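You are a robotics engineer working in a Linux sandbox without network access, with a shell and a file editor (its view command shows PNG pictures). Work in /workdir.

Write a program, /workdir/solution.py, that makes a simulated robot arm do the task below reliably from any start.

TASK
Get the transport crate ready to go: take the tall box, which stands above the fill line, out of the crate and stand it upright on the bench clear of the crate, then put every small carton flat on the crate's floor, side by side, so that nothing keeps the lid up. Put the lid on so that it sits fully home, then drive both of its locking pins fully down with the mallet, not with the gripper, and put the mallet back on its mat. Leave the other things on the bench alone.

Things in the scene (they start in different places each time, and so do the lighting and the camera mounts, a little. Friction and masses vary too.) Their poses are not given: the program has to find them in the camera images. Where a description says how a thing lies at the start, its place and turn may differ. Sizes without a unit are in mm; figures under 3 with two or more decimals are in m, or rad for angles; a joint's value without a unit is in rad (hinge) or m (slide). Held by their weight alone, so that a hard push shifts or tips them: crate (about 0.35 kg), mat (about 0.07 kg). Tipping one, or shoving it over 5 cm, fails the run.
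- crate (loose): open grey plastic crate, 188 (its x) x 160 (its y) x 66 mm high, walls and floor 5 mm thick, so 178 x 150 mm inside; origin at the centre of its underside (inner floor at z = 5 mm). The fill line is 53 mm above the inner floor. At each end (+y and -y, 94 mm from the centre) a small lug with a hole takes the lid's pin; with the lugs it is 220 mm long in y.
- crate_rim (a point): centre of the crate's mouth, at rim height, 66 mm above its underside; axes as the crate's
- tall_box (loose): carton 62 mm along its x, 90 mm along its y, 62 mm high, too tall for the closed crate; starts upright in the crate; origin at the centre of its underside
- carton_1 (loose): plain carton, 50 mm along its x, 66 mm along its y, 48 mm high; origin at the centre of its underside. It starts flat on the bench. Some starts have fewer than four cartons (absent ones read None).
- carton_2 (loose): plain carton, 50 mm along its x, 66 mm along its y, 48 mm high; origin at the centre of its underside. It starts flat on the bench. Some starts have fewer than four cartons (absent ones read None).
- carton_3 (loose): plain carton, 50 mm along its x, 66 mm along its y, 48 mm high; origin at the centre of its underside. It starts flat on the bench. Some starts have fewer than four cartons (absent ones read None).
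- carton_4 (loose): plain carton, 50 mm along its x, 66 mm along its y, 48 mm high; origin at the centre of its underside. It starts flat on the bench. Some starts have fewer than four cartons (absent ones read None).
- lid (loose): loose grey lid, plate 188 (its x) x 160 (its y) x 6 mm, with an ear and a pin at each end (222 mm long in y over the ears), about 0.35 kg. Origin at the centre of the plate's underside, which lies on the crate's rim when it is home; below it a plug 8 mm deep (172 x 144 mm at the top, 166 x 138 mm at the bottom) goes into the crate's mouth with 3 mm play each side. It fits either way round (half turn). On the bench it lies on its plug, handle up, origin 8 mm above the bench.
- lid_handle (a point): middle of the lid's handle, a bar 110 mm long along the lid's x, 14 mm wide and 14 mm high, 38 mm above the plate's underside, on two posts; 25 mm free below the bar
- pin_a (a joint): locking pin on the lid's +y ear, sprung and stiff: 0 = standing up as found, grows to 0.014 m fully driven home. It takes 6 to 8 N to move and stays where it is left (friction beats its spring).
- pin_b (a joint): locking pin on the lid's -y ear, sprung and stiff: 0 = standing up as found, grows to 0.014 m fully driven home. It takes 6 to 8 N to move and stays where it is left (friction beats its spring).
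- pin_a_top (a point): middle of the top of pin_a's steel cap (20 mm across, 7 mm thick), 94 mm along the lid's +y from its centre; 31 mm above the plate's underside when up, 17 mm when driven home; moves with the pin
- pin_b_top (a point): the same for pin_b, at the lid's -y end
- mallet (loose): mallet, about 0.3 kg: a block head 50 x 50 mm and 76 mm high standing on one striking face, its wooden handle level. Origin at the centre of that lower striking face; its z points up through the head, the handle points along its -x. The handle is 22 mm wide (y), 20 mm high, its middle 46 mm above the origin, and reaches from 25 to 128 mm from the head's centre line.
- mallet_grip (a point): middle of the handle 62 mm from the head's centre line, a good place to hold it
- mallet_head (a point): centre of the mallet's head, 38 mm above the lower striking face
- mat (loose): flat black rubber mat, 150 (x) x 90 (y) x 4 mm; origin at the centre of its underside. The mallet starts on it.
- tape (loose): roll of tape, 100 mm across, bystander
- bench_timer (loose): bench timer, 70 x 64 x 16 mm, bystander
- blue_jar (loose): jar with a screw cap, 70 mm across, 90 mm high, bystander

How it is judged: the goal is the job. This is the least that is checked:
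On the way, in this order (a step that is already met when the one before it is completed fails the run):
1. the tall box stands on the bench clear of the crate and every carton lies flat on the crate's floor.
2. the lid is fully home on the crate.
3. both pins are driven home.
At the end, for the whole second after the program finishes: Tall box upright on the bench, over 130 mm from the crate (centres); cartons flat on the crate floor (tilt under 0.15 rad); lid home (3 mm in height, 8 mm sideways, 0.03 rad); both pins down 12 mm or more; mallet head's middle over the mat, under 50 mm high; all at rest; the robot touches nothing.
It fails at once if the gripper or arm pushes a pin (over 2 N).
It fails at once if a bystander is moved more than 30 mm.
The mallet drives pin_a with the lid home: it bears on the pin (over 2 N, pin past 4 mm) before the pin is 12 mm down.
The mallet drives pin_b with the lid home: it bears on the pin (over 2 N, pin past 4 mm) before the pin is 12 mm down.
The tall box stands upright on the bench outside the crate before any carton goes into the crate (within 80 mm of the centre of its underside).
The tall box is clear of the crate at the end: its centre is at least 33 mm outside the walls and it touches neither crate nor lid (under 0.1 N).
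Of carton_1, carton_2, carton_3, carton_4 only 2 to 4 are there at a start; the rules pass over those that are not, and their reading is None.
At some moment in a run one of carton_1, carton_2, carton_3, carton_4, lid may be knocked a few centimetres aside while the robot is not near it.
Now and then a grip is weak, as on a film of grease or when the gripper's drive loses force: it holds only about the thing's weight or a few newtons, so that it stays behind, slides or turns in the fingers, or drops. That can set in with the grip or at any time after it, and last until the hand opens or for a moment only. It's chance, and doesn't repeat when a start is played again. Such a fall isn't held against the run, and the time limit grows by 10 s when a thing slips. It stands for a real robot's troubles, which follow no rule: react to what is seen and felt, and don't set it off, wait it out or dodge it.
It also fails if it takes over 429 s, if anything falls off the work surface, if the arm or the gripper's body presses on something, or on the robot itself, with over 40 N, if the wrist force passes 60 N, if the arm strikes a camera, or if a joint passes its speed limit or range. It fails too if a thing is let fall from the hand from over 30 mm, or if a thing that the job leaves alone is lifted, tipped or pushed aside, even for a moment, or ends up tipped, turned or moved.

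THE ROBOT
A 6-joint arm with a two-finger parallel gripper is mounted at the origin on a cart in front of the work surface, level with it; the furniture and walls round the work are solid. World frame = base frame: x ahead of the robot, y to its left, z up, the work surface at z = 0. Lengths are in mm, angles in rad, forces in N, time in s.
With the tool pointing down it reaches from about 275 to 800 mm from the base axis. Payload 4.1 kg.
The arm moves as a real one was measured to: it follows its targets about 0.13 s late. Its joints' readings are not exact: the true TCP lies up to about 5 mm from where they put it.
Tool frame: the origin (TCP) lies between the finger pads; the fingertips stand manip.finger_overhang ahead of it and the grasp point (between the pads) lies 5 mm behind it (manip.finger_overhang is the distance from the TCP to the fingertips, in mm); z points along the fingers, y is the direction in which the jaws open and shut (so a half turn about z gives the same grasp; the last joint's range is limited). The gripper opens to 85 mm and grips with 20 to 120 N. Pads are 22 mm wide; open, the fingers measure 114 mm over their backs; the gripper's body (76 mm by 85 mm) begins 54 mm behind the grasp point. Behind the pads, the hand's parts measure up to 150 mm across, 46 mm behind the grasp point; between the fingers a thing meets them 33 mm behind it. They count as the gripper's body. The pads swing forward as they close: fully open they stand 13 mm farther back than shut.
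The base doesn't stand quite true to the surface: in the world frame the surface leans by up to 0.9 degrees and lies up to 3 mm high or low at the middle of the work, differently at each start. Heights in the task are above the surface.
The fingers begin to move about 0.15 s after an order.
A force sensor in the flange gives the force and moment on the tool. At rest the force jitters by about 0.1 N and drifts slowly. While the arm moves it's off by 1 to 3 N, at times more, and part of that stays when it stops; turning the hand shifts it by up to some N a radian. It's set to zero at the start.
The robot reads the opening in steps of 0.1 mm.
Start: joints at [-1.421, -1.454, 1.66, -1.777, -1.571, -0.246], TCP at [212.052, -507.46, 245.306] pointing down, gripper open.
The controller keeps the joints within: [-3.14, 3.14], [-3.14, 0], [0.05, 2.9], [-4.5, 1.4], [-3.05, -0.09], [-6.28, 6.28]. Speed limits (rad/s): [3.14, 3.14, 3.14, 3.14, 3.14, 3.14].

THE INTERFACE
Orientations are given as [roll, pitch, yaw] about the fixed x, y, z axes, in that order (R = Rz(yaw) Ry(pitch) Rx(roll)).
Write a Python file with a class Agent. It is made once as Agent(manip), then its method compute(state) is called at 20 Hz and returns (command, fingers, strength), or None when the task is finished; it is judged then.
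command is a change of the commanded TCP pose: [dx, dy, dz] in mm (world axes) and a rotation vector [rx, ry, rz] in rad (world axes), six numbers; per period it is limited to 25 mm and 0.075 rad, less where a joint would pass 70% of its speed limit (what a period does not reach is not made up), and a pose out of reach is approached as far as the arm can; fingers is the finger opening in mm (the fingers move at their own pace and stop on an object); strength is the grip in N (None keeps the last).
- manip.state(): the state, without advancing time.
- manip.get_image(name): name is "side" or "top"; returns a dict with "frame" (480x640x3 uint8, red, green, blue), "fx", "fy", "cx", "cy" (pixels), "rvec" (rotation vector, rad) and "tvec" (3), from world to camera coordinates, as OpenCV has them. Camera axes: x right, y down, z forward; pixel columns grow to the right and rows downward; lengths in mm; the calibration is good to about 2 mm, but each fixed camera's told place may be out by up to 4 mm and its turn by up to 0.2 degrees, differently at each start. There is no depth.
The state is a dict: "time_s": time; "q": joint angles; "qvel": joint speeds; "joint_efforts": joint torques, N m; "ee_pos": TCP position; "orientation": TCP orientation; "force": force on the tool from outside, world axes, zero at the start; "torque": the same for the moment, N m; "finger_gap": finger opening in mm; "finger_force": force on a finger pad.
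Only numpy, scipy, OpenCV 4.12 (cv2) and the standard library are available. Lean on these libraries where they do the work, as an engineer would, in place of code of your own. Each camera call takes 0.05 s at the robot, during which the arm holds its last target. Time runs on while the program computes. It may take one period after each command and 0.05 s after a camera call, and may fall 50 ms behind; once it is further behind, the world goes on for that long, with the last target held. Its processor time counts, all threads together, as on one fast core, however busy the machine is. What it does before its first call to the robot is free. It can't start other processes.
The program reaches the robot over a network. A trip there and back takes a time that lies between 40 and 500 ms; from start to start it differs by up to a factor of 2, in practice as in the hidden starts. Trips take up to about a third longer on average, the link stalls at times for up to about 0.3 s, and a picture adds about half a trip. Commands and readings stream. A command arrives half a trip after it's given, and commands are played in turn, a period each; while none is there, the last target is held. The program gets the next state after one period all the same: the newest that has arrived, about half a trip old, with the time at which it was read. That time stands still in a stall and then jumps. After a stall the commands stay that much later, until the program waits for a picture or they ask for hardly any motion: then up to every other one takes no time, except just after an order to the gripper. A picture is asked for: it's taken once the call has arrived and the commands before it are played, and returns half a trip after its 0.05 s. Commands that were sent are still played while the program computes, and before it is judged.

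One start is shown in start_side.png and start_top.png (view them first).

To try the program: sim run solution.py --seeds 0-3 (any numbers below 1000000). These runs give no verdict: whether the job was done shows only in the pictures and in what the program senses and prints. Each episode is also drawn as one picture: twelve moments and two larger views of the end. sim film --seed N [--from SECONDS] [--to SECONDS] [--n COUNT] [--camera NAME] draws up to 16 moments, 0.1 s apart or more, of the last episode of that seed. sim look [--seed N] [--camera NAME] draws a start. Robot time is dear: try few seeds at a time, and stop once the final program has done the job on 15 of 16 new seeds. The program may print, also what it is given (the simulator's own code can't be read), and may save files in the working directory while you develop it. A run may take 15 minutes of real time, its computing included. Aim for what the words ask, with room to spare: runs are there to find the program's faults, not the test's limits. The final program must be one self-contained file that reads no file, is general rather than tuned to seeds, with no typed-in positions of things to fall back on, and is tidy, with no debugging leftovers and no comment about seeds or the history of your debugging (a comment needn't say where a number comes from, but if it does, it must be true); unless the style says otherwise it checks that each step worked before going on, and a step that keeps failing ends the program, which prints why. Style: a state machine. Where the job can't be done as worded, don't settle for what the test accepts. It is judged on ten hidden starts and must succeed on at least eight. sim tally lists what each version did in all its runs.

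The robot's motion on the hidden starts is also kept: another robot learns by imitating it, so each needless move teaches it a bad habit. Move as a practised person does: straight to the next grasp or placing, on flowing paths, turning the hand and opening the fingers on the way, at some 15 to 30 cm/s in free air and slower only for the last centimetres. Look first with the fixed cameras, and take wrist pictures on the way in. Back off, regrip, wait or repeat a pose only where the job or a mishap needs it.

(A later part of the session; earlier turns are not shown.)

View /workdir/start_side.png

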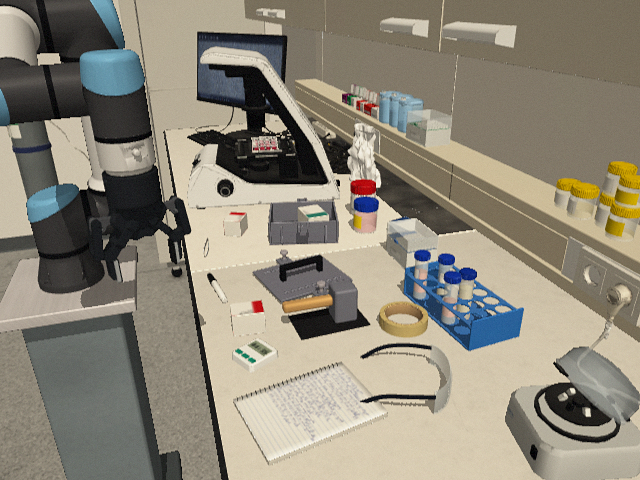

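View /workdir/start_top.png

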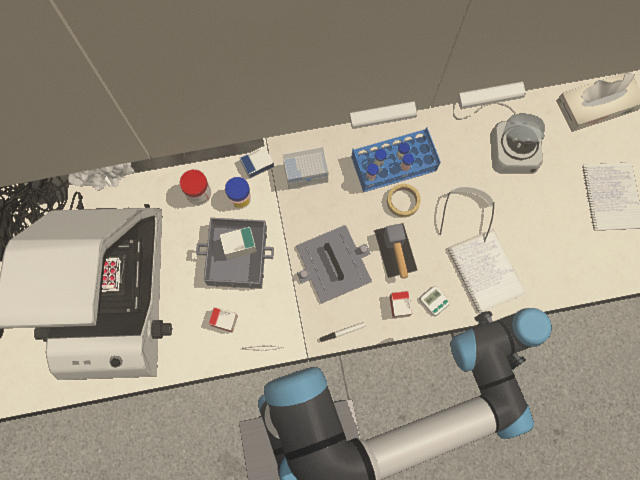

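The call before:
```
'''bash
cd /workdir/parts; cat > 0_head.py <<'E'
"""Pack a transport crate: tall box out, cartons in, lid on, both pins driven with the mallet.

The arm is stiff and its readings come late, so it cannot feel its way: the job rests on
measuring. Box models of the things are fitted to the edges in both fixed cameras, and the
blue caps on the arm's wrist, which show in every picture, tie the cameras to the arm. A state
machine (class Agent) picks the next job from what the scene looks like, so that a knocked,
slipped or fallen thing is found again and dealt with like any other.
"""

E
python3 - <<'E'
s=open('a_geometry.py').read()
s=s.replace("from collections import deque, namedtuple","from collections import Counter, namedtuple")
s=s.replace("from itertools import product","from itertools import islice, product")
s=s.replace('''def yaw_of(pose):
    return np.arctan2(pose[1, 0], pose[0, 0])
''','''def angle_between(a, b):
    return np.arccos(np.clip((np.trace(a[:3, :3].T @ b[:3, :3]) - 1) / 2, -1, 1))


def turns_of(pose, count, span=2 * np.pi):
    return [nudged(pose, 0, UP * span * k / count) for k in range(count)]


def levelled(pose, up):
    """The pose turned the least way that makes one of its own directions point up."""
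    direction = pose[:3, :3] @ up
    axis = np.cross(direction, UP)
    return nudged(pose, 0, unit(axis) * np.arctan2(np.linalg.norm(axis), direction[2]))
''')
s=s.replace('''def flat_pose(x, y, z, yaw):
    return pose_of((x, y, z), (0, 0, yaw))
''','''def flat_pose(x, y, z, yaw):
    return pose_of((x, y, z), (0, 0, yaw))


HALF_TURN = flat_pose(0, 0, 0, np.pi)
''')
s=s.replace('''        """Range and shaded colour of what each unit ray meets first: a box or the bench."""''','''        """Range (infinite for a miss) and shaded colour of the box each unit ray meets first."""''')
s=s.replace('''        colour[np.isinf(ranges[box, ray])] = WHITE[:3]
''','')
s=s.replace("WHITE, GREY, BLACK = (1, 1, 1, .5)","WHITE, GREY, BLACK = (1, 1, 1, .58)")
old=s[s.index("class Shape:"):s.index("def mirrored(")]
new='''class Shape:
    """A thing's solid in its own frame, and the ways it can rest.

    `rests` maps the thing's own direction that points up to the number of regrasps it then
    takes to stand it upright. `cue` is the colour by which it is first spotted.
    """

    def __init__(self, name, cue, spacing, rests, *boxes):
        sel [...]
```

```text
0 1.43 3 [(2.0, 84.0), (2.0, 72.0), (2.0, 72.0), (2.0, 72.0), (2.0, 36.0), (2.0, 44.0)] [0, 0, 0] [504. -16.]
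1 1.2 2 [(2.0, 84.0), (2.0, 72.0), (2.0, 72.0), (2.0, 36.0), (2.0, 44.0)] [0, 0] [ 664. -184.]
2 1.44 2 [(2.0, 78.0), (2.0, 72.0), (2.0, 72.0), (2.0, 36.0), (2.0, 44.0)] [0, 0] [680. -80.]
3 1.37 4 [(2.0, 84.0), (1.4, 59.0), (2.0, 72.0), (2.0, 72.0), (2.0, 72.0), (2.0, 36.0), (2.0, 44.0)] [0, 0, 0, 0] [392.  40.]
4 1.42 3 [(2.0, 84.0), (2.0, 72.0), (2.0, 72.0), (2.0, 72.0), (2.0, 36.0), (2.0, 44.0)] [0, 0, 0] [360. 232.]
5 1.52 4 [(2.0, 84.0), (2.0, 72.0), (2.0, 72.0), (2.0, 72.0), (2.0, 72.0), (2.0, 36.0), (2.0, 44.0)] [0, 0, 0, 0] [664. -64.]
6 1.69 4 [(2.0, 74.0), (2.0, 62.0), (2.0, 72.0), (2.0, 72.0), (2.0, 72.0), (2.0, 36.0), (2.0, 44.0)] [0, 0, 0, 0] [384. -40.]
7 1.62 2 [(1.5, 71.0), (2.0, 72.0), (2.0, 72.0), (2.0, 36.0), (2.0, 44.0)] [0, 0] [368. 208.]
8 2.17 4 [(2.0, 84.0), (2.0, 72.0), (2.0, 72.0), (2.0, 72.0), (2.0, 72.0), (2.0, 36.0), (2.0, 44.0)] [0, 0, 0, 0] [688.   8.]
9 1.93 2 [(2.0, 84.0), (2.0, 72.0), (2.0, 72.0), (2.0, 36.0), (2.0, 44.0)] [0, 0] [ 408. -168.]
10 2.11 4 [(2.0, 78.0), (2.0, 72.0), (2.0, 72.0), (2.0, 72.0), (2.0, 72.0), (2.0, 36.0), (2.0, 44.0)] [0, 0, 0, 0] [640. -16.]
11 2.41 2 [(2.0, 84.0), (2.0, 72.0), (2.0, 72.0), (2.0, 36.0), (2.0, 44.0)] [0, 0] [352. -56.]
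12 2.78 3 [(2.0, 84.0), (2.0, 72.0), (2.0, 72.0), (2.0, 72.0), (2.0, 36.0), (2.0, 44.0)] [0, 0, 0] [ 408. -192.]
13 2.01 4 [(2.0, 84.0), (2.0, 72.0), (2.0, 72.0), (2.0, 72.0), (2.0, 72.0), (2.0, 36.0), (2.0, 44.0)] [0, 0, 0, 0] [344. 240.]
14 2.16 2 [(2.0, 84.0), (1.5, 72.0), (2.0, 72.0), (2.0, 36.0), (2.0, 44.0)] [0, 0] [392. -72.]
15 2.0 2 [(1.0, 68.0), (2.0, 72.0), (2.0, 72.0), (2.0, 36.0), (2.0, 44.0)] [0, 0] [680.   8.]
16 2.26 3 [(1.8, 74.0), (2.0, 72.0), (2.0, 72.0), (2.0, 72.0), (2.0, 36.0), (2.0, 44.0)] [0, 0, 0] [ 408. -256.]
17 2.26 3 [(2.0, 84.0), (1.4, 59.0), (2.0, 72.0), (2.0, 72.0), (2.0, 36.0), (2.0, 44.0)] [0, 0, 0] [440. 200.]
18 2.16 4 [(2.0, 84.0), (2.0, 72.0), (2.0, 72.0), (2.0, 72.0), (2.0, 72.0), (2.0, 36.0), (2.0, 44.0)] [0, 0, 0, 0] [696. -56.]
19 2.1 3 [(2.0, 84.0), (2.0, 72.0), (2.0, 72.0), (2.0, 72.0), (2.0, 36.0), (2.0, 44.0)] [0, 0, 0] [688. -48.]
```

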